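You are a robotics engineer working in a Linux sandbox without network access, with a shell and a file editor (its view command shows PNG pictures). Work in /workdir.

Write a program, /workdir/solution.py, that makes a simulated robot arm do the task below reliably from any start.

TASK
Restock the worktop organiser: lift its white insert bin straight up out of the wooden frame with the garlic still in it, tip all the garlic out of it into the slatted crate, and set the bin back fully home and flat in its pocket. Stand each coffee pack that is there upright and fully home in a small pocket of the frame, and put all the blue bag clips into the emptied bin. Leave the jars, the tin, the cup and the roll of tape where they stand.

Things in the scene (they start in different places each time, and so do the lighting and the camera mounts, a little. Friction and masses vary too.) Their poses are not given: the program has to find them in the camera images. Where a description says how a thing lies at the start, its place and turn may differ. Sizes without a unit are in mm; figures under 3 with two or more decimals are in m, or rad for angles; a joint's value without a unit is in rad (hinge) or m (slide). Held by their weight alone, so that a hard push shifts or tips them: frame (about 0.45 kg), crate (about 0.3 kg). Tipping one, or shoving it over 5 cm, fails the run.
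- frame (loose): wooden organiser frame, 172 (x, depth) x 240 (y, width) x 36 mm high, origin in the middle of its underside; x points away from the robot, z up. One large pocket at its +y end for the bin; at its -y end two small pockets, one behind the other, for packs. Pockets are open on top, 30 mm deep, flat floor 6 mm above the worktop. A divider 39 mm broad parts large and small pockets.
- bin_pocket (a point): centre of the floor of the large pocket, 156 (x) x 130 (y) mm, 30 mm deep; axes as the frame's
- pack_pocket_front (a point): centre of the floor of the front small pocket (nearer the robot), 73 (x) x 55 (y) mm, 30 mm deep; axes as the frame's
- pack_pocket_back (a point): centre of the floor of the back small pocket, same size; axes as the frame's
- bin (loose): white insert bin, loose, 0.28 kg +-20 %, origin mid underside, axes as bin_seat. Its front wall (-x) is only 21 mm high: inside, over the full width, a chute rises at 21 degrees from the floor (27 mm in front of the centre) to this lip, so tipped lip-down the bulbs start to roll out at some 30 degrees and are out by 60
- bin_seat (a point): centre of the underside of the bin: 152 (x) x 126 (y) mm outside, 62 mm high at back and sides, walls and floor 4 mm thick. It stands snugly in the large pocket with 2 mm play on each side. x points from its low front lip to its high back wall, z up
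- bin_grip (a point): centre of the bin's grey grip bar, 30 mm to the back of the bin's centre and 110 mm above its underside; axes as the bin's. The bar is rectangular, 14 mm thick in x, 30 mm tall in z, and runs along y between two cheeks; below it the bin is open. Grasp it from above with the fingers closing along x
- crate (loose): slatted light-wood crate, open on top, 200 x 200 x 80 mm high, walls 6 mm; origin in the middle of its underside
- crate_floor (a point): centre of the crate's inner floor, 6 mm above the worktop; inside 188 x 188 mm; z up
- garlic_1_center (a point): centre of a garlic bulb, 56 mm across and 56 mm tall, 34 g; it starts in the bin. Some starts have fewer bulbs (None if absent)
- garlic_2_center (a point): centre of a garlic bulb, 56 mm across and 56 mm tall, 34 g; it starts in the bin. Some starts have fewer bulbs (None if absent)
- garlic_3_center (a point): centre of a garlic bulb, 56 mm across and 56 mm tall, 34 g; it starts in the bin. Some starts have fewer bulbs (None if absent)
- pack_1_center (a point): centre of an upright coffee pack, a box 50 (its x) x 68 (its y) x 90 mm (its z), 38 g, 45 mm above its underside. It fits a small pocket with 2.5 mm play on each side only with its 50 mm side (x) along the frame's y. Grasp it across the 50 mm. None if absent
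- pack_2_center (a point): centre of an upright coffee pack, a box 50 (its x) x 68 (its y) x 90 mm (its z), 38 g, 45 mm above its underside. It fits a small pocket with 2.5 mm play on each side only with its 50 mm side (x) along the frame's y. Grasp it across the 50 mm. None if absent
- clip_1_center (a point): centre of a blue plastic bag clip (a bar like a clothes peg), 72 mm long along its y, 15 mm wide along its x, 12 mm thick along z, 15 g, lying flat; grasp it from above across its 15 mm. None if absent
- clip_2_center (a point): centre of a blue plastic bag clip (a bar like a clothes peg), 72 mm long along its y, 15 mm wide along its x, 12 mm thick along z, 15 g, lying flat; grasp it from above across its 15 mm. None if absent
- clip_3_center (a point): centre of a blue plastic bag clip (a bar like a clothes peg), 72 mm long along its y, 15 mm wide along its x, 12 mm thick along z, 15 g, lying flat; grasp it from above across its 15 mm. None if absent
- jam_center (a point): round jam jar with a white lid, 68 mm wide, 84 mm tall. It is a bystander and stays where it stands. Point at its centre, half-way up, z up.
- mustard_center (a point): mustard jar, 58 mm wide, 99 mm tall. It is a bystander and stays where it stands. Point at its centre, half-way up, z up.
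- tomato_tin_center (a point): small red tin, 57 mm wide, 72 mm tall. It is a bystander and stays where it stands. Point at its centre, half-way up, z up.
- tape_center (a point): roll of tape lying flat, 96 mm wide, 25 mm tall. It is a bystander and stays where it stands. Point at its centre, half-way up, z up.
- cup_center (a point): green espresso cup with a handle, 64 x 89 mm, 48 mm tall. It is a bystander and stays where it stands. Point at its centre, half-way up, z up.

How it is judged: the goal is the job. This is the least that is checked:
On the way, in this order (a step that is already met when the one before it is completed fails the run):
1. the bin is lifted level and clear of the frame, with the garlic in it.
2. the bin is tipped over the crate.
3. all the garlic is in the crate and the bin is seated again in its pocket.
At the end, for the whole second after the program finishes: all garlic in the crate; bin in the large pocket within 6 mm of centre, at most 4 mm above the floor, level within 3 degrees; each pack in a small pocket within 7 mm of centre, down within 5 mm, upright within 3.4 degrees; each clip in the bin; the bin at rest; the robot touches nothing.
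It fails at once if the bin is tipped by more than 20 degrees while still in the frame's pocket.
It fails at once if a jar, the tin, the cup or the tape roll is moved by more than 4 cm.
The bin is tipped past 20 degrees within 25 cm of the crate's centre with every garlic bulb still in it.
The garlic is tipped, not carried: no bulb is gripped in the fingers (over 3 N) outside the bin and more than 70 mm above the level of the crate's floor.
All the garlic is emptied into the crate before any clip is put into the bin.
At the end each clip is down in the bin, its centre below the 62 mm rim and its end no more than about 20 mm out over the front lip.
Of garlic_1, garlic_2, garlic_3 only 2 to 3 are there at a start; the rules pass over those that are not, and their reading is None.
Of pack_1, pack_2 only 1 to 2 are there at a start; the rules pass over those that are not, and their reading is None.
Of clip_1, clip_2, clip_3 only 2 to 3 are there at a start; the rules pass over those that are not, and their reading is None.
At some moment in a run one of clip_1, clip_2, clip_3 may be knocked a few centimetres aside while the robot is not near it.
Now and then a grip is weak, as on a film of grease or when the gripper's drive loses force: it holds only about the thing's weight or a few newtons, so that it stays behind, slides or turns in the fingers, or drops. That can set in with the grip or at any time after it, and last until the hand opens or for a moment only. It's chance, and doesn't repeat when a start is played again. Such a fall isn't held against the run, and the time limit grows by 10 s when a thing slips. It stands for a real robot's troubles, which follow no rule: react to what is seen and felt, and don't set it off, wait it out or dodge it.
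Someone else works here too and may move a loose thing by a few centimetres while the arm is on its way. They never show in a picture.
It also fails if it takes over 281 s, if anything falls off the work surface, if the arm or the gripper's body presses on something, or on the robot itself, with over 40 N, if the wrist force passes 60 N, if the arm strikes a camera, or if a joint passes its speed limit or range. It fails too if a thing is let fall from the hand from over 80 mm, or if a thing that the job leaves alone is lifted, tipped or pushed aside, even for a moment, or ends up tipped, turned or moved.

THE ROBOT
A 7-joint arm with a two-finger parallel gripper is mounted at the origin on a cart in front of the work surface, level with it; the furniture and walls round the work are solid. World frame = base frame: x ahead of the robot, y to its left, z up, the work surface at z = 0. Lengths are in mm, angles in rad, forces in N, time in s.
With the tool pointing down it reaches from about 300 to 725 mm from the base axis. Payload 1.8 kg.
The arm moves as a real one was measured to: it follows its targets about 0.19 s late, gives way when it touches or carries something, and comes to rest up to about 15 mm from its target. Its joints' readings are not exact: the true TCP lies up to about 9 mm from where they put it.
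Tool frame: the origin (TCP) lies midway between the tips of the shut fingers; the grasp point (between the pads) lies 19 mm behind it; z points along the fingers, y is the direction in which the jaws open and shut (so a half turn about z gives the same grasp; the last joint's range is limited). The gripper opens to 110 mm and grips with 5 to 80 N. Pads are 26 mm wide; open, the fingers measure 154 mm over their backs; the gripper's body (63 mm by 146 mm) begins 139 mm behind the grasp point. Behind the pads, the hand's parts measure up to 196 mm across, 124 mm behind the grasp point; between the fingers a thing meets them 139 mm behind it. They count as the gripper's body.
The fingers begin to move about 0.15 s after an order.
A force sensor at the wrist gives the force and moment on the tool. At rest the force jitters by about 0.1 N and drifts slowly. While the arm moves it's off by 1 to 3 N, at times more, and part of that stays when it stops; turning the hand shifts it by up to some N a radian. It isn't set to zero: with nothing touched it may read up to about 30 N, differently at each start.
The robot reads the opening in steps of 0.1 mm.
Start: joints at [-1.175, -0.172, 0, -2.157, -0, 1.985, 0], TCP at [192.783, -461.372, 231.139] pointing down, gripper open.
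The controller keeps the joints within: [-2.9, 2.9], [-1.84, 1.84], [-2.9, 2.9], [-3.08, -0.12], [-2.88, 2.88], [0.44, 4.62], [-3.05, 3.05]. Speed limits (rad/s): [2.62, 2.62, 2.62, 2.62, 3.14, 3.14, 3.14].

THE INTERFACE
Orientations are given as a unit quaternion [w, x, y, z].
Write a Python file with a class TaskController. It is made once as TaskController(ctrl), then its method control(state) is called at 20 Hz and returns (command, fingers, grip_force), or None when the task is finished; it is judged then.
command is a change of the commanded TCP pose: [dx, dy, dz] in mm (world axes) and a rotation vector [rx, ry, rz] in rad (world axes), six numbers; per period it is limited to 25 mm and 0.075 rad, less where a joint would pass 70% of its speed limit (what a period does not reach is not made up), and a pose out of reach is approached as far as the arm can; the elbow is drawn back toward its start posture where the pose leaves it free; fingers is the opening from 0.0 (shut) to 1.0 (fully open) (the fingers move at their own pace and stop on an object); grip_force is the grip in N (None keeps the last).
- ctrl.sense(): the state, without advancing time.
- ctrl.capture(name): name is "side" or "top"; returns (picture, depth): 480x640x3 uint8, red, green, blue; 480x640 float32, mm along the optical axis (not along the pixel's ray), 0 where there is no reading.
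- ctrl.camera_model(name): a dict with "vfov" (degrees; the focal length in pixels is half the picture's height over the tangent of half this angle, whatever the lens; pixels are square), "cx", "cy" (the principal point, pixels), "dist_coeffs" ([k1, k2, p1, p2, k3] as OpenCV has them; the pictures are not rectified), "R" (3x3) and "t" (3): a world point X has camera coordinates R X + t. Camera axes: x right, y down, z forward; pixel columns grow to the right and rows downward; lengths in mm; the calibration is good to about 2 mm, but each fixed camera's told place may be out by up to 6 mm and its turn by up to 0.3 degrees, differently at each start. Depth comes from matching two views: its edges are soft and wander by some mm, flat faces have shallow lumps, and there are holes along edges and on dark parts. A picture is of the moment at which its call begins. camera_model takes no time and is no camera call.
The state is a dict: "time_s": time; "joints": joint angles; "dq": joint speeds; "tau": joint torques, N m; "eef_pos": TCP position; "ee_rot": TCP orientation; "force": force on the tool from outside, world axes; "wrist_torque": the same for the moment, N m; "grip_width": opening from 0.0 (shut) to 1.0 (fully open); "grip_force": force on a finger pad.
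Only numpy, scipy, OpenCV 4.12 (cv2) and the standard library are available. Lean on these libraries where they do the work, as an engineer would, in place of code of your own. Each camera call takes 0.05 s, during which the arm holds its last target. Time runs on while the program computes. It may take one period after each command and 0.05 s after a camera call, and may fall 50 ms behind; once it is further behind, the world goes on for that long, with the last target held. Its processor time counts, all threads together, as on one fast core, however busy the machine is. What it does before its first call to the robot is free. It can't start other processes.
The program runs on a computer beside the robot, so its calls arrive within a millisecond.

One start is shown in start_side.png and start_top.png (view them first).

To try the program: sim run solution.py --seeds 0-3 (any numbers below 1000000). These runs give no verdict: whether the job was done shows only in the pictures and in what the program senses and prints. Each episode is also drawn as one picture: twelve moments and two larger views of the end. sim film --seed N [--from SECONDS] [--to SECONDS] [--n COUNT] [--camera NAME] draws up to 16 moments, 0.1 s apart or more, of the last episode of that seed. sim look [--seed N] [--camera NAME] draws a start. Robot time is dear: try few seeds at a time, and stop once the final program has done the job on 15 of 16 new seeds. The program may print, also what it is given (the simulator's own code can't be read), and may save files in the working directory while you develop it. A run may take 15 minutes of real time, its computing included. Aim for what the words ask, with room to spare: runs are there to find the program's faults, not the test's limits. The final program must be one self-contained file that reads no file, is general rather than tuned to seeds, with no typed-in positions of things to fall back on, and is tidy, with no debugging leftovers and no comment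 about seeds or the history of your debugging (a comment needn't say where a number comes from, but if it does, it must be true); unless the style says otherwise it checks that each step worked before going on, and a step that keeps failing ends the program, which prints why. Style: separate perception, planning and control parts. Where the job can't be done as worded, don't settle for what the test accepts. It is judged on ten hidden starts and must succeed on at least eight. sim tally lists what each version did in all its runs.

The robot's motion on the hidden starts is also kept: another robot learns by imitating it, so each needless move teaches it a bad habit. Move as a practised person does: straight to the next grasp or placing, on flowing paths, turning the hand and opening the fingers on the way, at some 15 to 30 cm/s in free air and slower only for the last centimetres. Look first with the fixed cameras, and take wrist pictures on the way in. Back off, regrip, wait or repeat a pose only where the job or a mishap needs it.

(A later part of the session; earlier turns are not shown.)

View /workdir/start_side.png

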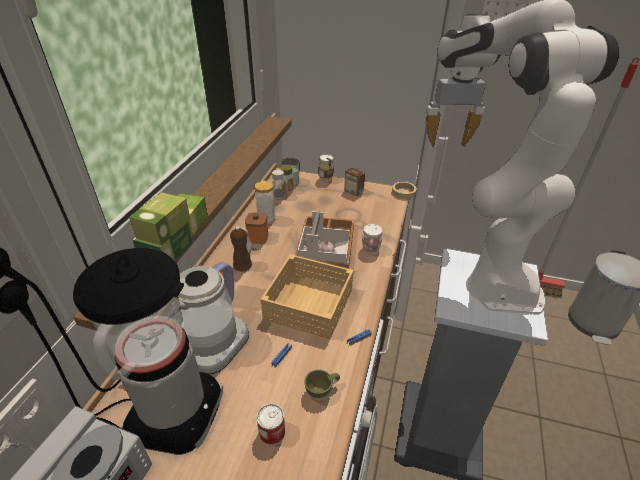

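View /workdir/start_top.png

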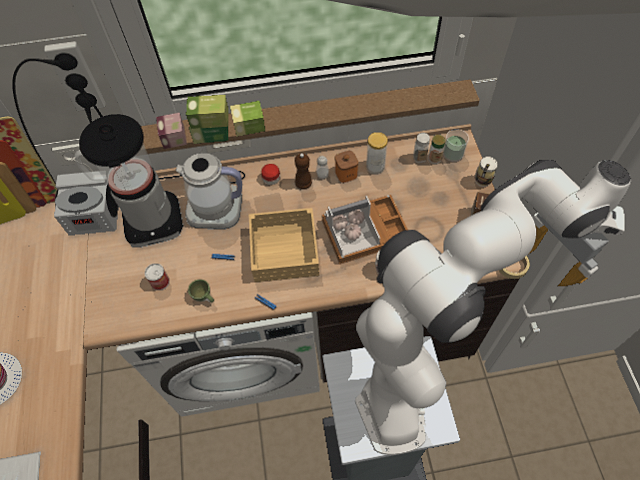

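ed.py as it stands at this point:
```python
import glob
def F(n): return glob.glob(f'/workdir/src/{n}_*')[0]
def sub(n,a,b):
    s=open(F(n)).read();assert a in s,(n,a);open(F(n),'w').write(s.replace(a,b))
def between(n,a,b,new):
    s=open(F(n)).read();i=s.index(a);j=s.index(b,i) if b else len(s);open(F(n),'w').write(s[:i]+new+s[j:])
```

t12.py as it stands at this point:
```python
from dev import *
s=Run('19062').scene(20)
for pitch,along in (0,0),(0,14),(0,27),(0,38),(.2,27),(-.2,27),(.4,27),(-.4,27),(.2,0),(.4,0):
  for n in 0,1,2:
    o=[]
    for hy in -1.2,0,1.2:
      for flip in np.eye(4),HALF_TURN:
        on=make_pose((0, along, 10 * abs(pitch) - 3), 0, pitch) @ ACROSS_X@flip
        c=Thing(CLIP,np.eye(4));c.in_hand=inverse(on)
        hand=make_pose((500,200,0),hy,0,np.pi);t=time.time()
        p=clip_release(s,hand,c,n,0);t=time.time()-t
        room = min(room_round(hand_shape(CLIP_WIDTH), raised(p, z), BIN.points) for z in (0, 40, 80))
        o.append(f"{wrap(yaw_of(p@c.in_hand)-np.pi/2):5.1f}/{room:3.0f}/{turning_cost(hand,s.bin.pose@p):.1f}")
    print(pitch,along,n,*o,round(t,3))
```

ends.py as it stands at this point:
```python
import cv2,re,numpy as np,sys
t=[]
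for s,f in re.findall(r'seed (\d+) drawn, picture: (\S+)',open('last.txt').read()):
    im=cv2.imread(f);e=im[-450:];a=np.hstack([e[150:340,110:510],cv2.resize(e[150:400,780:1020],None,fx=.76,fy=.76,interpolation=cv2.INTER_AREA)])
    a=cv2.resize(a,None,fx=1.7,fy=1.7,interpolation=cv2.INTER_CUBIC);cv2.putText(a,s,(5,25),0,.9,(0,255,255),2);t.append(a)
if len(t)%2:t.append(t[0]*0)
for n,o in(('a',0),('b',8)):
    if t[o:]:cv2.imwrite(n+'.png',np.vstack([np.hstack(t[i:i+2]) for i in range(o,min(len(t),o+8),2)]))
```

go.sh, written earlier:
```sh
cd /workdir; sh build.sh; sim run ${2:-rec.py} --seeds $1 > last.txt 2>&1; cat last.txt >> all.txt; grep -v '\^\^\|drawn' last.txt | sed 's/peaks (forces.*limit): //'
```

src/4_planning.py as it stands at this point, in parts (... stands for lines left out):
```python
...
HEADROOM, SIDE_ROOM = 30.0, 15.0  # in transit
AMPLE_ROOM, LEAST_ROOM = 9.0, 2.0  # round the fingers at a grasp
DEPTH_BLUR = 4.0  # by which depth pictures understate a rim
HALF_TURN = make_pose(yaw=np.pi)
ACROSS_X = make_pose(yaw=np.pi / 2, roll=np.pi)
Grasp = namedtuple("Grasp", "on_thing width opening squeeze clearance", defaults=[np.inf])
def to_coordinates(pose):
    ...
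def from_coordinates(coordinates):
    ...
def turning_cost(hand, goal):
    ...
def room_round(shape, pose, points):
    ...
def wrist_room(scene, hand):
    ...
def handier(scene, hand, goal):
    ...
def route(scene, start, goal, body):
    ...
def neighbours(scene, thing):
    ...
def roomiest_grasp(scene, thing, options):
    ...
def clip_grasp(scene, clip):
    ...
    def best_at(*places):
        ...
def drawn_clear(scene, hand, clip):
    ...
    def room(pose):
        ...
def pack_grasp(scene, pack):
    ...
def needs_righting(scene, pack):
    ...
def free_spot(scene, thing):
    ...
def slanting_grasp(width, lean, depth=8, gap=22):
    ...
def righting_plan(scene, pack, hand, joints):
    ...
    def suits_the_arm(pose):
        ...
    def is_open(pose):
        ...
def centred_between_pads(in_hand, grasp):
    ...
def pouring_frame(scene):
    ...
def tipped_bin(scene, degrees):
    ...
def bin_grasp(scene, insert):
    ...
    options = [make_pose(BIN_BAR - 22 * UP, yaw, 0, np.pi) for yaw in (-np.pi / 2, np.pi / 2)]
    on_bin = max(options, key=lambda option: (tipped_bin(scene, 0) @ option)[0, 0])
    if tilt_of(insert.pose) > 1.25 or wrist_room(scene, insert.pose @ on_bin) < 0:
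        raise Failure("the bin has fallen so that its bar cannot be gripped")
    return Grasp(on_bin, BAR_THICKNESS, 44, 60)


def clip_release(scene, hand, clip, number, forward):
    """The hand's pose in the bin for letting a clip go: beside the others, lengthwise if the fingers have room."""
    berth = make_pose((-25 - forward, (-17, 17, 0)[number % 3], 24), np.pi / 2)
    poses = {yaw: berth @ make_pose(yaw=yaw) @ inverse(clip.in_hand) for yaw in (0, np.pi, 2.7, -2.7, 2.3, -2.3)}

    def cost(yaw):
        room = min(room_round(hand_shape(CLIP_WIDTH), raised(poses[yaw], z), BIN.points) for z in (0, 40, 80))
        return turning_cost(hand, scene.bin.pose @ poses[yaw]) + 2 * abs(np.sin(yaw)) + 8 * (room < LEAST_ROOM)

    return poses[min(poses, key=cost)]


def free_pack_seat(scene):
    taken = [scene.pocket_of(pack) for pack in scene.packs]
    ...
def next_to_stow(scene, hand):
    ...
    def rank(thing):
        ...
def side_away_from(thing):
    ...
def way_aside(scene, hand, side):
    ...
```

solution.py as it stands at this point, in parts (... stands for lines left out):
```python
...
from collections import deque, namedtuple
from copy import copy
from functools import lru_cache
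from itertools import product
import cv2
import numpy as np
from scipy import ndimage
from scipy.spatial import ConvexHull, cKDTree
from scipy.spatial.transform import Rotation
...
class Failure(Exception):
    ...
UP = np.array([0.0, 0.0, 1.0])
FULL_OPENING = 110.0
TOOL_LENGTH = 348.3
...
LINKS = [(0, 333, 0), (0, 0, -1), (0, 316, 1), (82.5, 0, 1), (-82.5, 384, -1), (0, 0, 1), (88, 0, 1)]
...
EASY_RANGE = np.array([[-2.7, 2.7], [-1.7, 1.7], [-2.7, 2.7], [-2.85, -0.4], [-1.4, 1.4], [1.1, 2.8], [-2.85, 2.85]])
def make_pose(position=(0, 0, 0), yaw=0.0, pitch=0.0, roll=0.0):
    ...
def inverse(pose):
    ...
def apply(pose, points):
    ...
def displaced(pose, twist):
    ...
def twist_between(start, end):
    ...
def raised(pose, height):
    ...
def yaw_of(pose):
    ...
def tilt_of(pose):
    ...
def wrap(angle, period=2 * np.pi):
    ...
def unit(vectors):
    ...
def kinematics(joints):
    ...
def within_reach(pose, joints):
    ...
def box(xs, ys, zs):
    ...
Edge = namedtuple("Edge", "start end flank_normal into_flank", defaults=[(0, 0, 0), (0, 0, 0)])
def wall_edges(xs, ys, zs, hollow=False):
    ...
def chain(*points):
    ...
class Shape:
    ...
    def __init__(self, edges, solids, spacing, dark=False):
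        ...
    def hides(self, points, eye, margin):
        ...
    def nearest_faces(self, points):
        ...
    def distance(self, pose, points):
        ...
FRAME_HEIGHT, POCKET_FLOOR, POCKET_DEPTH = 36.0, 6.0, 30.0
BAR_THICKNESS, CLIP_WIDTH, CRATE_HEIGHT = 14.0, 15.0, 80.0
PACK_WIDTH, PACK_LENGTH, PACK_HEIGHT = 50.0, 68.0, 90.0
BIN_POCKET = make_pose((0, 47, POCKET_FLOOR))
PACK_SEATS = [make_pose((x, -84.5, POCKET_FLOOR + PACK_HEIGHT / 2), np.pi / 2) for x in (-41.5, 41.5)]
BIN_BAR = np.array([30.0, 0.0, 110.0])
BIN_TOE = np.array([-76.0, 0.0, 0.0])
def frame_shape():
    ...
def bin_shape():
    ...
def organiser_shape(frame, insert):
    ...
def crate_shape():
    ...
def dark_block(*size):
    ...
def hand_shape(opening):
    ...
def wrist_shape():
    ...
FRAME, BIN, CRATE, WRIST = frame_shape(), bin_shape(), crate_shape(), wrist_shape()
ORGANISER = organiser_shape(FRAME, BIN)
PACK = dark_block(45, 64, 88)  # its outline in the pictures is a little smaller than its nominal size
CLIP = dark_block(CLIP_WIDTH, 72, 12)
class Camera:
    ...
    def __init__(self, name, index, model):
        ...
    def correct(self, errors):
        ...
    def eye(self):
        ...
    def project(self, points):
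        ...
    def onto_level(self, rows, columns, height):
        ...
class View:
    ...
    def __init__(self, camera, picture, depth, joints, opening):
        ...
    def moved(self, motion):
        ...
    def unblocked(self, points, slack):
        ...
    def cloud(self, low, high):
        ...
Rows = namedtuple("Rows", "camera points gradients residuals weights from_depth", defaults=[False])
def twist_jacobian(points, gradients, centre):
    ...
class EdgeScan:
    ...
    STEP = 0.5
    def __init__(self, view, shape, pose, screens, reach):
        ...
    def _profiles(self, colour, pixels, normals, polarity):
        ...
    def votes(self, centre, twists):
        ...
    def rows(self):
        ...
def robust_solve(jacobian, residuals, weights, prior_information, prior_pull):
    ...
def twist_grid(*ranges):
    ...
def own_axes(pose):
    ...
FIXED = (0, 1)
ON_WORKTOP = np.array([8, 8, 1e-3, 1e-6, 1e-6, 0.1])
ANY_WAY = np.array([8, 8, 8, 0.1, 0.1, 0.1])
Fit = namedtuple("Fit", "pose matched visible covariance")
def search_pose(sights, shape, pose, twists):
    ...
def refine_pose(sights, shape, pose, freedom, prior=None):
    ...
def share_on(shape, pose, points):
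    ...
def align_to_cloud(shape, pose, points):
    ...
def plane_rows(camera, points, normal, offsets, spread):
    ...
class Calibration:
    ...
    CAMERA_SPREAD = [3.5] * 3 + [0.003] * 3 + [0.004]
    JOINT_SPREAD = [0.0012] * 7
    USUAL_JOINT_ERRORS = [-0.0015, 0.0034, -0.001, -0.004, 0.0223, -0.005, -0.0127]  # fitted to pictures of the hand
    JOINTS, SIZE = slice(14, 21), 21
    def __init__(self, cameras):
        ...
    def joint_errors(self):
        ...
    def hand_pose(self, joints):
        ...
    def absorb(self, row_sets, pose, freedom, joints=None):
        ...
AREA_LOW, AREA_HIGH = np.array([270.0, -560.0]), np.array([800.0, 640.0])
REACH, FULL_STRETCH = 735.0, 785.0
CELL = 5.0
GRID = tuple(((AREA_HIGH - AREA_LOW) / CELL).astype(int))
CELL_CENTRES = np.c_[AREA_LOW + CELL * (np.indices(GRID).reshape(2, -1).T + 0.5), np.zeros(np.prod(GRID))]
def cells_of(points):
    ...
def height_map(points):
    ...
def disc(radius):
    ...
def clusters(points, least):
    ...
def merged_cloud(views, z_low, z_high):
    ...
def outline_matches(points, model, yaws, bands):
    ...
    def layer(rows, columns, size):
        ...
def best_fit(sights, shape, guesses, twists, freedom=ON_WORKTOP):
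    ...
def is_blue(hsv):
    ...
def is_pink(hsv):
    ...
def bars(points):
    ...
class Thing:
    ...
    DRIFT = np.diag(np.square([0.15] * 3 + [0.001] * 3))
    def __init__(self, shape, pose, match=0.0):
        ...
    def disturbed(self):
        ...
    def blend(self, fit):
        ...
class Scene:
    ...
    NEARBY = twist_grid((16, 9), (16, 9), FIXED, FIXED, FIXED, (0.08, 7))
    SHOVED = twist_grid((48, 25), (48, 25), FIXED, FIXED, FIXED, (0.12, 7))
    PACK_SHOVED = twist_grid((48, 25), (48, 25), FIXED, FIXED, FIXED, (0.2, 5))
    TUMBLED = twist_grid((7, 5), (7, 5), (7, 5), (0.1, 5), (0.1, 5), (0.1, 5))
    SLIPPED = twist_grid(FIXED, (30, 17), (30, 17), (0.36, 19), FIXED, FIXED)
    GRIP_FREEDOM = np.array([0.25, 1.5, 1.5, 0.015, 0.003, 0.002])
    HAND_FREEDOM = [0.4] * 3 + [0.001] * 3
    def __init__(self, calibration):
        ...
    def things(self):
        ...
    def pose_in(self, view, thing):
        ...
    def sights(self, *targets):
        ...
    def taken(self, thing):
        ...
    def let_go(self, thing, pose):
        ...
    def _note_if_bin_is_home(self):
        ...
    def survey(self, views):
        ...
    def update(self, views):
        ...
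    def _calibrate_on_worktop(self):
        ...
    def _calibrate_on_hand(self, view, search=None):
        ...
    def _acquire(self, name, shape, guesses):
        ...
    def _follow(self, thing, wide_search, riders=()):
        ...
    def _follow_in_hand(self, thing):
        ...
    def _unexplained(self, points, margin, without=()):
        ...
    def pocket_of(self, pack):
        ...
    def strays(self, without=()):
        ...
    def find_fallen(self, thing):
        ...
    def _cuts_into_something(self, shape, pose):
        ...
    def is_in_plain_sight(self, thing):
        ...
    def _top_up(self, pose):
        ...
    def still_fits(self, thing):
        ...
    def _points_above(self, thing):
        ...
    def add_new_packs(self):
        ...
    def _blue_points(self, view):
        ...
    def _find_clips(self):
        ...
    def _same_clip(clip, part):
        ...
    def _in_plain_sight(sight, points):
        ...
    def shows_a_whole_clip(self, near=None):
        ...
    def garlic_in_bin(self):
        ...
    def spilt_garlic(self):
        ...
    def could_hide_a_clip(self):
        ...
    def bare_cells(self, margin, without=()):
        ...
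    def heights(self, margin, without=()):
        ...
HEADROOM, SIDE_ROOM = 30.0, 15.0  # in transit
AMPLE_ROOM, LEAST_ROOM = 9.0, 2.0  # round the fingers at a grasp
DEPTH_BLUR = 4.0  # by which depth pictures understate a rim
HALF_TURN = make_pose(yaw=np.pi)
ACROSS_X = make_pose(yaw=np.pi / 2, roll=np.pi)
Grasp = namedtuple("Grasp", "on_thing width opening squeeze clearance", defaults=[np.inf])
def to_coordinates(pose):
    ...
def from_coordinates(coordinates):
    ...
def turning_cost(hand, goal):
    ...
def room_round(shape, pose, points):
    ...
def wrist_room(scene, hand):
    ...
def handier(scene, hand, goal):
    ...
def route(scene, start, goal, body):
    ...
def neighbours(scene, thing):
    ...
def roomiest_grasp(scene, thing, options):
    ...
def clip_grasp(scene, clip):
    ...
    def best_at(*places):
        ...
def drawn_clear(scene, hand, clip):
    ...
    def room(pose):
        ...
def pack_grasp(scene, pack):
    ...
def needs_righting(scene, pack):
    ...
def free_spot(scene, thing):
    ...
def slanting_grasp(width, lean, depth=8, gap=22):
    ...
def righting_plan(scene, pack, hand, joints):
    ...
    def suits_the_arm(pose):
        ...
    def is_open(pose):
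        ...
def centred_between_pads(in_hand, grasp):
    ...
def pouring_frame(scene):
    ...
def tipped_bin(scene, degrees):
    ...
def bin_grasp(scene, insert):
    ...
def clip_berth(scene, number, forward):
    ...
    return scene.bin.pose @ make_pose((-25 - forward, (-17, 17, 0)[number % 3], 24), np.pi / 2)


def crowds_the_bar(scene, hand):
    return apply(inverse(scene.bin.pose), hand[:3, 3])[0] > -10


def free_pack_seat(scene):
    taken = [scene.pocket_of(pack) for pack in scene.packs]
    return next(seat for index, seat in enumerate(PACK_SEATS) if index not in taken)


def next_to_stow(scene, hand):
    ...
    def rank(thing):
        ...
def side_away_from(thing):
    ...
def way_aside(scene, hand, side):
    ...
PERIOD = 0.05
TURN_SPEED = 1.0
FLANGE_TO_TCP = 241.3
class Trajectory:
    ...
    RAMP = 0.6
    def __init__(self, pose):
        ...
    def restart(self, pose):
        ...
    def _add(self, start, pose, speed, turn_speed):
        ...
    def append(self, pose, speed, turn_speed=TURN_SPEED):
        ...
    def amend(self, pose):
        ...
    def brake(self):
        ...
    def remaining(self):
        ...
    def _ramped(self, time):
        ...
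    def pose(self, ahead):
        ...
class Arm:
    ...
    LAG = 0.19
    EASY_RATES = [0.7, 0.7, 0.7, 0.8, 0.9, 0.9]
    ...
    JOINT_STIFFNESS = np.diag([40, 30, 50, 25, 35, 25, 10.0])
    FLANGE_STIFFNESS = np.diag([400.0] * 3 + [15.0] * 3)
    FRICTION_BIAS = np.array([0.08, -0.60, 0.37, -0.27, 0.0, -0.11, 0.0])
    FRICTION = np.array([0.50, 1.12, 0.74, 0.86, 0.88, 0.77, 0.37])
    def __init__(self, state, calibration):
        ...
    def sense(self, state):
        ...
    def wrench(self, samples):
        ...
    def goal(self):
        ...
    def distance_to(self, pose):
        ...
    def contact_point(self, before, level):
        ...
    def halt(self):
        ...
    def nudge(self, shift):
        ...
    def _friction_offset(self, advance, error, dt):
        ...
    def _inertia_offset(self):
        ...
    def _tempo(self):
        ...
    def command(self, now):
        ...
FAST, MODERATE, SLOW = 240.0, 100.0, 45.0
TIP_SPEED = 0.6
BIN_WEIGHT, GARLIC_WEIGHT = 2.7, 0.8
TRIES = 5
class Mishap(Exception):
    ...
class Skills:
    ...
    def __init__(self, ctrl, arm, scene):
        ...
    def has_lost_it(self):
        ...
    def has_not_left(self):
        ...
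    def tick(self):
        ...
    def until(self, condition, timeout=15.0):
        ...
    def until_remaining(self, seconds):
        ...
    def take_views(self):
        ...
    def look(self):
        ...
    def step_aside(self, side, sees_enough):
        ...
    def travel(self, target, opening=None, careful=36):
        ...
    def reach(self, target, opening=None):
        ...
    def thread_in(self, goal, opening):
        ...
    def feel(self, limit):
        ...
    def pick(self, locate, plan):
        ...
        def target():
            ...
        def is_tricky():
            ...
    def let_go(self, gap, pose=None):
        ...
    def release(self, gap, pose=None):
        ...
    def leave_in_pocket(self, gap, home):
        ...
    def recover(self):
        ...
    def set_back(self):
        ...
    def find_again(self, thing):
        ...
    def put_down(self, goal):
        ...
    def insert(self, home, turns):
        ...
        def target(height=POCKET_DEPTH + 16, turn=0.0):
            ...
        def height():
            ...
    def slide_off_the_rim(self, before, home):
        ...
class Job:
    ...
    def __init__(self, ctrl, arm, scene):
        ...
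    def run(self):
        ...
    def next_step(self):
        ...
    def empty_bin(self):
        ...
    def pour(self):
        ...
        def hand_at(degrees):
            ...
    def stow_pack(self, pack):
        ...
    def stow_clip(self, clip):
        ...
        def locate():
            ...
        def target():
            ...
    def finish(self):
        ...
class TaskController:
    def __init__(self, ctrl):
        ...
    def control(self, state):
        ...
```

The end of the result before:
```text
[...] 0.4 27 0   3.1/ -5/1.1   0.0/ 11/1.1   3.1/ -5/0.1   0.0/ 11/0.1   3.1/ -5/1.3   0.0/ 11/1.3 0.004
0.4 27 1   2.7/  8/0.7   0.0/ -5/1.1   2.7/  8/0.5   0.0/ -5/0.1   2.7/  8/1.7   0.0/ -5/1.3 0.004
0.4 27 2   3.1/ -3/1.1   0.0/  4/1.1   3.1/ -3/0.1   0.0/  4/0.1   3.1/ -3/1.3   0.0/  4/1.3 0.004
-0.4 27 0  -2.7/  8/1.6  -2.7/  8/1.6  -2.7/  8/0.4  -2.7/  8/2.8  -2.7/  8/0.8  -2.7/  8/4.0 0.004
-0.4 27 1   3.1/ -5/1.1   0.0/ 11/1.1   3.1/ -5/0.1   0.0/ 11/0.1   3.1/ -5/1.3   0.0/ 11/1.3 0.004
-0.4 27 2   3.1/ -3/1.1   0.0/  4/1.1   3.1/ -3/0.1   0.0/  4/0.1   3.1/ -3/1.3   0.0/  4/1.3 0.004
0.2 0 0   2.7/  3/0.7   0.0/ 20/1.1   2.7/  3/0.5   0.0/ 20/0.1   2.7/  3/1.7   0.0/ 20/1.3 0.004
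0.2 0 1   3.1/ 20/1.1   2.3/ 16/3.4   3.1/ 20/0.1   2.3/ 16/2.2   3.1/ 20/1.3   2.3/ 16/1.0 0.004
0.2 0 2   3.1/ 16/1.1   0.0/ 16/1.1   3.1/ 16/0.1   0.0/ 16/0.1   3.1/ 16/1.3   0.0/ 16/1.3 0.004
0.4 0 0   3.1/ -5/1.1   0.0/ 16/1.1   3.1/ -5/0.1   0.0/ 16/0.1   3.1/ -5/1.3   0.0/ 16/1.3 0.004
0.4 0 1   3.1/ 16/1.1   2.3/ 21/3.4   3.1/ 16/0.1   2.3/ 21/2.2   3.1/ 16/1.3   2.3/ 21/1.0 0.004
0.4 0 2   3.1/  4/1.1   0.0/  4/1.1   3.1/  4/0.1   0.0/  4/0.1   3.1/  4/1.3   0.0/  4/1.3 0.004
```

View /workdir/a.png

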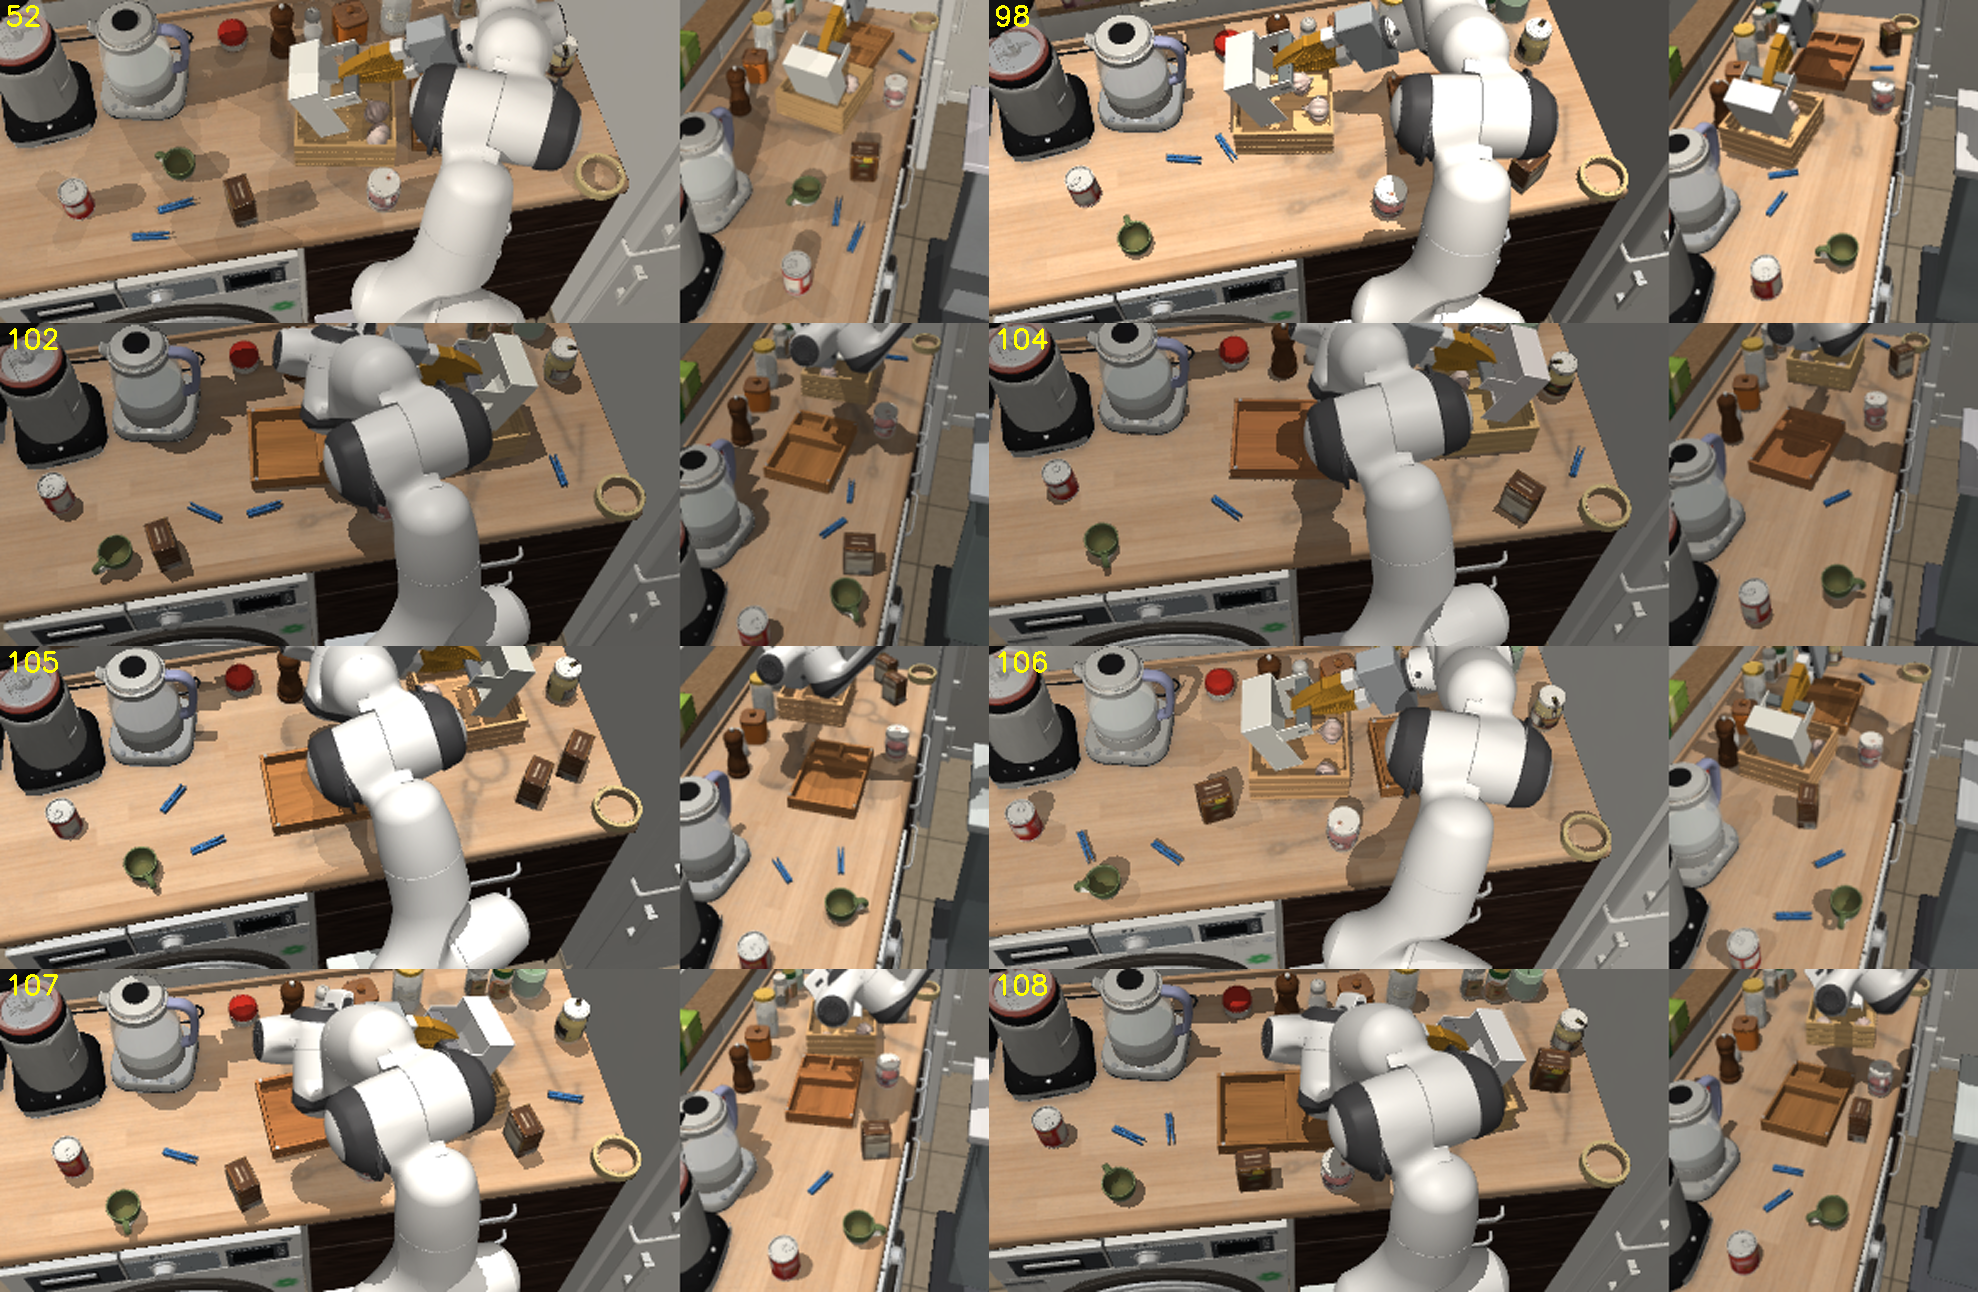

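```bash
cd /workdir && python - <<'E'
from ed import *
between(4,'def clip_release','def free_pack_seat','''def clip_release(scene, hand, clip, number, forward):
    """The hand's pose in the bin for letting a clip go: lengthwise beside the others, the fingers short of the bar."""
    upright = min((make_pose(yaw=yaw, roll=np.pi) for yaw in (0, np.pi)),
                  key=lambda pose: turning_cost(hand, scene.bin.pose @ pose))
    overhang = (upright @ clip.in_hand)[0, 3]
    return make_pose((min(-25 - overhang, -6) - forward, (-17, 17, 0)[number % 3], 20 + abs(overhang) / 8)) @ upright


''')
E
python t12.py | awk 'NR%3==2'; sh go.sh 52,98 | grep -v "bin w\|pack w"; sim tally | tail -2; python -m pyflakes solution.py; awk 'length>120' solution.py | wc -l;python ends.py
```

View /workdir/a.png

```text
0 0 1  -3.1/ 12/1.1   0.0/ 12/1.1  -3.1/ 12/0.1   0.0/ 12/0.1  -3.1/ 12/1.3   0.0/ 12/1.3 0.0
0 14 1  -3.1/ 10/1.1   0.0/ 12/1.1  -3.1/ 10/0.1   0.0/ 12/0.1  -3.1/ 10/1.3   0.0/ 12/1.3 0.0
0 27 1  -3.1/  5/1.1   0.0/ 11/1.1  -3.1/  5/0.1   0.0/ 11/0.1  -3.1/  5/1.3   0.0/ 11/1.3 0.0
0 38 1  -3.1/  5/1.1   0.0/  4/1.1  -3.1/  5/0.1   0.0/  4/0.1  -3.1/  5/1.3   0.0/  4/1.3 0.0
0.2 27 1  -3.1/  5/1.1   0.0/ 11/1.1  -3.1/  5/0.1   0.0/ 11/0.1  -3.1/  5/1.3   0.0/ 11/1.3 0.0
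-0.2 27 1  -3.1/  5/1.1   0.0/ 11/1.1  -3.1/  5/0.1   0.0/ 11/0.1  -3.1/  5/1.3   0.0/ 11/1.3 0.0
0.4 27 1  -3.1/  5/1.1   0.0/ 11/1.1  -3.1/  5/0.1   0.0/ 11/0.1  -3.1/  5/1.3   0.0/ 11/1.3 0.0
-0.4 27 1  -3.1/  5/1.1   0.0/ 11/1.1  -3.1/  5/0.1   0.0/ 11/0.1  -3.1/  5/1.3   0.0/ 11/1.3 0.0
0.2 0 1  -3.1/ 12/1.1   0.0/ 12/1.1  -3.1/ 12/0.1   0.0/ 12/0.1  -3.1/ 12/1.3   0.0/ 12/1.3 0.0
0.4 0 1  -3.1/ 12/1.1   0.0/ 12/1.1  -3.1/ 12/0.1   0.0/ 12/0.1  -3.1/ 12/1.3   0.0/ 12/1.3 0.0
seed 52: ran (55.25 s, 0.85 s of it while the program computed)
  {'wrist_N': 7.92, 'joint_speed': 0.53}; upsets: ['clip_1 knocked at 20.8 s']
  printed:
      27.6 got clip w12.6 at [ 356.5 -245.2    2.4] frame [ 516.6 -232.2] rel [-155.4  -45.4    6. ] m1.00
      30.6 put clip w12.6 at [ 497.8 -197.9   26. ] frame [ 516.5 -232.3] rel [-25.4  29.9  29.6] m1.00
      36.9 got clip w12.3 at [467.5 428.5   2.2] frame [ 516.5 -232.3] rel [-175.7  601.4    6. ] m1.00
      42.2 put clip w12.3 at [ 468.7 -155.4   30.5] frame [ 516.4 -232.4] rel [-25.3  66.1  34.1] m1.00
      47.1 got clip w12.7 at [361.1 443.2   2.3] frame [ 516.4 -232.3] rel [-287.8  631.3    6. ] m1.00
      51.9 put clip w12.7 at [ 501.1 -179.3   25.6] frame [ 516.4 -232.2] rel [-25.2  48.8  29.3] m1.00
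    Done: 1 pack(s) and 3 clips put away
    key 16216
seed 98: ran (50.53 s, 0.72 s of it while the program computed)
  {'wrist_N': 8.25, 'joint_speed': 0.52}; upsets: ['crate was moved 30 mm at 6.4 s', 'clip_1 knocked at 40.0 s']
  printed:
      24.6 got clip w12.6 at [ 380.2 -206.6    2.4] frame [ 547.7 -207.1] rel [-167.5  -12.9    6. ] m1.00
      27.6 put clip w12.6 at [ 525.2 -174.9   25.9] frame [ 547.6 -207.1] rel [-25.4  30.3  29.5] m1.00
      33.2 got clip w12.7 at [580.9 276.6   4.8] frame [ 547.7 -207. ] rel [-29.7 472.9   6. ] m1.00
      38.0 put clip w12.7 at [ 546.8 -141.    29.3] frame [ 547.7 -207. ] rel [-33.2  65.5  30.6] m1.00
      43.0 got clip w12.6 at [546.5 356.1   2.6] frame [ 547.6 -206.8] rel [-46.8 561.3   6. ] m1.00
      47.2 put clip w12.7 at [ 526.6 -156.3   34.4] frame [ 547.6 -206.9] rel [-24.9  48.7  37.8] m1.00
    Done: 1 pack(s) and 3 clips put away
    key 19062
2 run
version 32, rec.py: 2 runs, on seeds 52,98; peak wrist force 8 N, highest fall 62 mm, largest shift of a thing to be left alone 0 mm
The program as it stands hasn't run.
0
```

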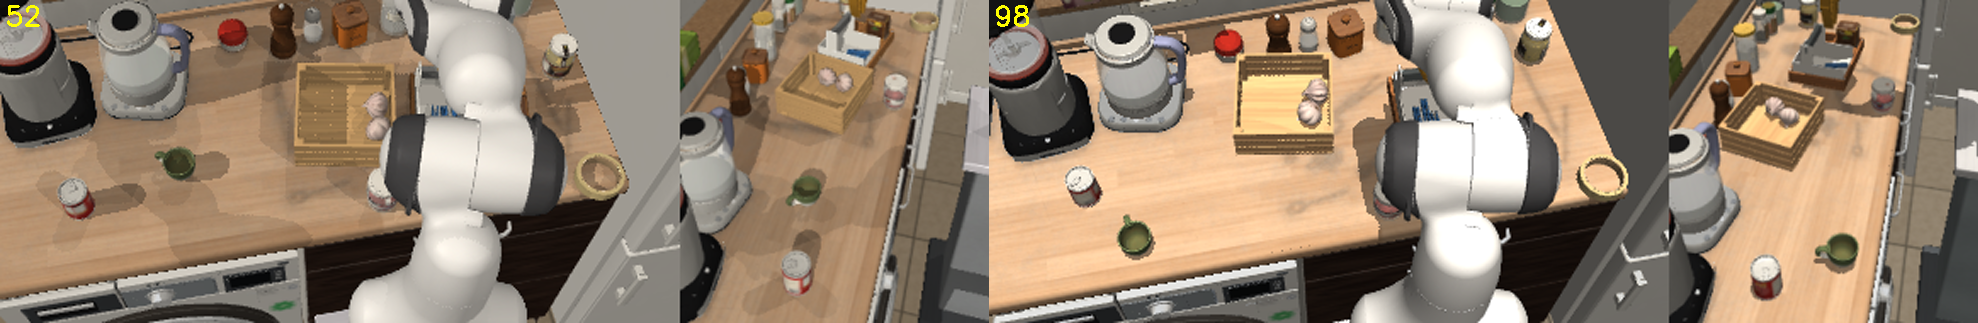

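```bash
cd /workdir && sh go.sh 200-215 solution.py; sim tally | tail -2; python ends.py; md5sum solution.py
```

View /workdir/a.png

View /workdir/b.png

```text
seed 200: ran (55.19 s, 0.59 s of it while the program computed)
  {'wrist_N': 7.95, 'joint_speed': 0.47}
  printed:
    Done: 2 pack(s) and 2 clips put away
seed 201: ran (54.43 s, 0.73 s of it while the program computed)
  {'wrist_N': 9.58, 'joint_speed': 0.51}; upsets: ['clip_3 knocked at 10.8 s']
  printed:
    Done: 2 pack(s) and 2 clips put away
seed 202: ran (56.57 s, 0.67 s of it while the program computed)
  {'wrist_N': 7.95, 'joint_speed': 0.51}; upsets: ['clip_1 knocked at 33.7 s']
  printed:
    Mishap at 46.3 s: the grip gave way
    Mishap at 47.7 s: the grip gave way
    Done: 2 pack(s) and 2 clips put away
seed 203: ran (47.1 s, 0.5 s of it while the program computed)
  {'wrist_N': 8.36, 'joint_speed': 0.51}; upsets: ['crate was moved 23 mm at 9.2 s', 'clip_3 knocked at 14.7 s']
  printed:
    Done: 1 pack(s) and 2 clips put away
seed 204: ran (46.08 s, 0.43 s of it while the program computed)
  {'wrist_N': 8.81, 'joint_speed': 0.52}; upsets: ['clip_1 knocked at 23.8 s']
  printed:
    Mishap at 28.6 s: the fingers closed to 2 mm instead of 15 mm
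    Done: 1 pack(s) and 2 clips put away
seed 205: ran (55.75 s, 0.75 s of it while the program computed)
  {'wrist_N': 8.28, 'joint_speed': 0.51}; upsets: ['crate was moved 21 mm at 2.7 s', 'clip_1 knocked at 13.4 s']
  printed:
    Caught on the rim at 14.9 s; easing it in
    Done: 2 pack(s) and 2 clips put away
seed 206: ran (63.83 s, 0.53 s of it while the program computed)
  {'wrist_N': 7.34, 'joint_speed': 0.51}; upsets: ['crate was moved 22 mm at 10.1 s']
  printed:
    Mishap at 5.8 s: the grip gave way
    Mishap at 21.6 s: the grip gave way
    Done: 2 pack(s) and 3 clips put away
seed 207: ran (41.51 s, 0.46 s of it while the program computed)
  {'wrist_N': 7.39, 'joint_speed': 0.47}; upsets: ['crate was moved 16 mm at 8.0 s']
  printed:
    Done: 1 pack(s) and 2 clips put away
seed 208: ran (57.35 s, 0.6 s of it while the program computed)
  {'wrist_N': 11.41, 'joint_speed': 0.51}; upsets: ['clip_1 knocked at 31.3 s']
  printed:
    Mishap at 38.5 s: the grip gave way
    Mishap at 47.2 s: the fingers met something on the way down
    Mishap at 49.4 s: the fingers met something on the way down
    Mishap at 51.6 s: the fingers met something on the way down
    Mishap at 53.8 s: the fingers met something on the way down
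    Mishap at 56.0 s: the fingers met something on the way down
    Stopped: a step failed 5 times running: the fingers met something on the way down
seed 209: ran (53.96 s, 0.66 s of it while the program computed)
  {'wrist_N': 7.44, 'joint_speed': 0.55}
  printed:
    Done: 1 pack(s) and 3 clips put away
seed 210: ran (57.62 s, 0.57 s of it while the program computed)
  {'wrist_N': 7.17, 'joint_speed': 0.53}; upsets: ['crate was moved 23 mm at 7.0 s', 'clip_2 knocked at 48.1 s']
  printed:
    Mishap at 29.6 s: the grip gave way
    Mishap at 31.0 s: the grip gave way
    Done: 2 pack(s) and 2 clips put away
seed 211: ran (60.63 s, 0.53 s of it while the program computed)
  {'wrist_N': 9.34, 'joint_speed': 0.5}; upsets: ['crate was moved 22 mm at 7.8 s', 'clip_3 knocked at 29.7 s']
  printed:
    Done: 2 pack(s) and 3 clips put away
seed 212: ran (66.22 s, 0.72 s of it while the program computed)
  {'wrist_N': 7.48, 'joint_speed': 0.52}
  printed:
    Mishap at 4.6 s: the grip gave way
    Mishap at 44.7 s: the clip is no longer there
    Done: 2 pack(s) and 3 clips put away
seed 213: ran (44.15 s, 0.5 s of it while the program computed)
  {'wrist_N': 6.57, 'joint_speed': 0.49}
  printed:
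    Done: 1 pack(s) and 2 clips put away
seed 214: ran (61.96 s, 0.56 s of it while the program computed)
  {'wrist_N': 6.91, 'joint_speed': 0.5}; upsets: ['crate was moved 24 mm at 7.9 s', 'clip_3 knocked at 21.9 s']
  printed:
    Done: 2 pack(s) and 3 clips put away
seed 215: ran (54.48 s, 0.58 s of it while the program computed)
  {'wrist_N': 8.49, 'joint_speed': 0.48}; upsets: ['crate was moved 25 mm at 8.7 s']
  printed:
    Mishap at 45.1 s: the grip gave way
    Done: 1 pack(s) and 3 clips put away
16 run
version 32, rec.py: 2 runs, on seeds 52,98; peak wrist force 8 N, highest fall 62 mm, largest shift of a thing to be left alone 0 mm
version 33, solution.py as it stands: 16 runs, on seeds 200-215; peak wrist force 11 N, highest fall 41 mm, largest shift of a thing to be left alone 10 mm
00dac7679fb121817edce4af4bf08881  solution.py
```

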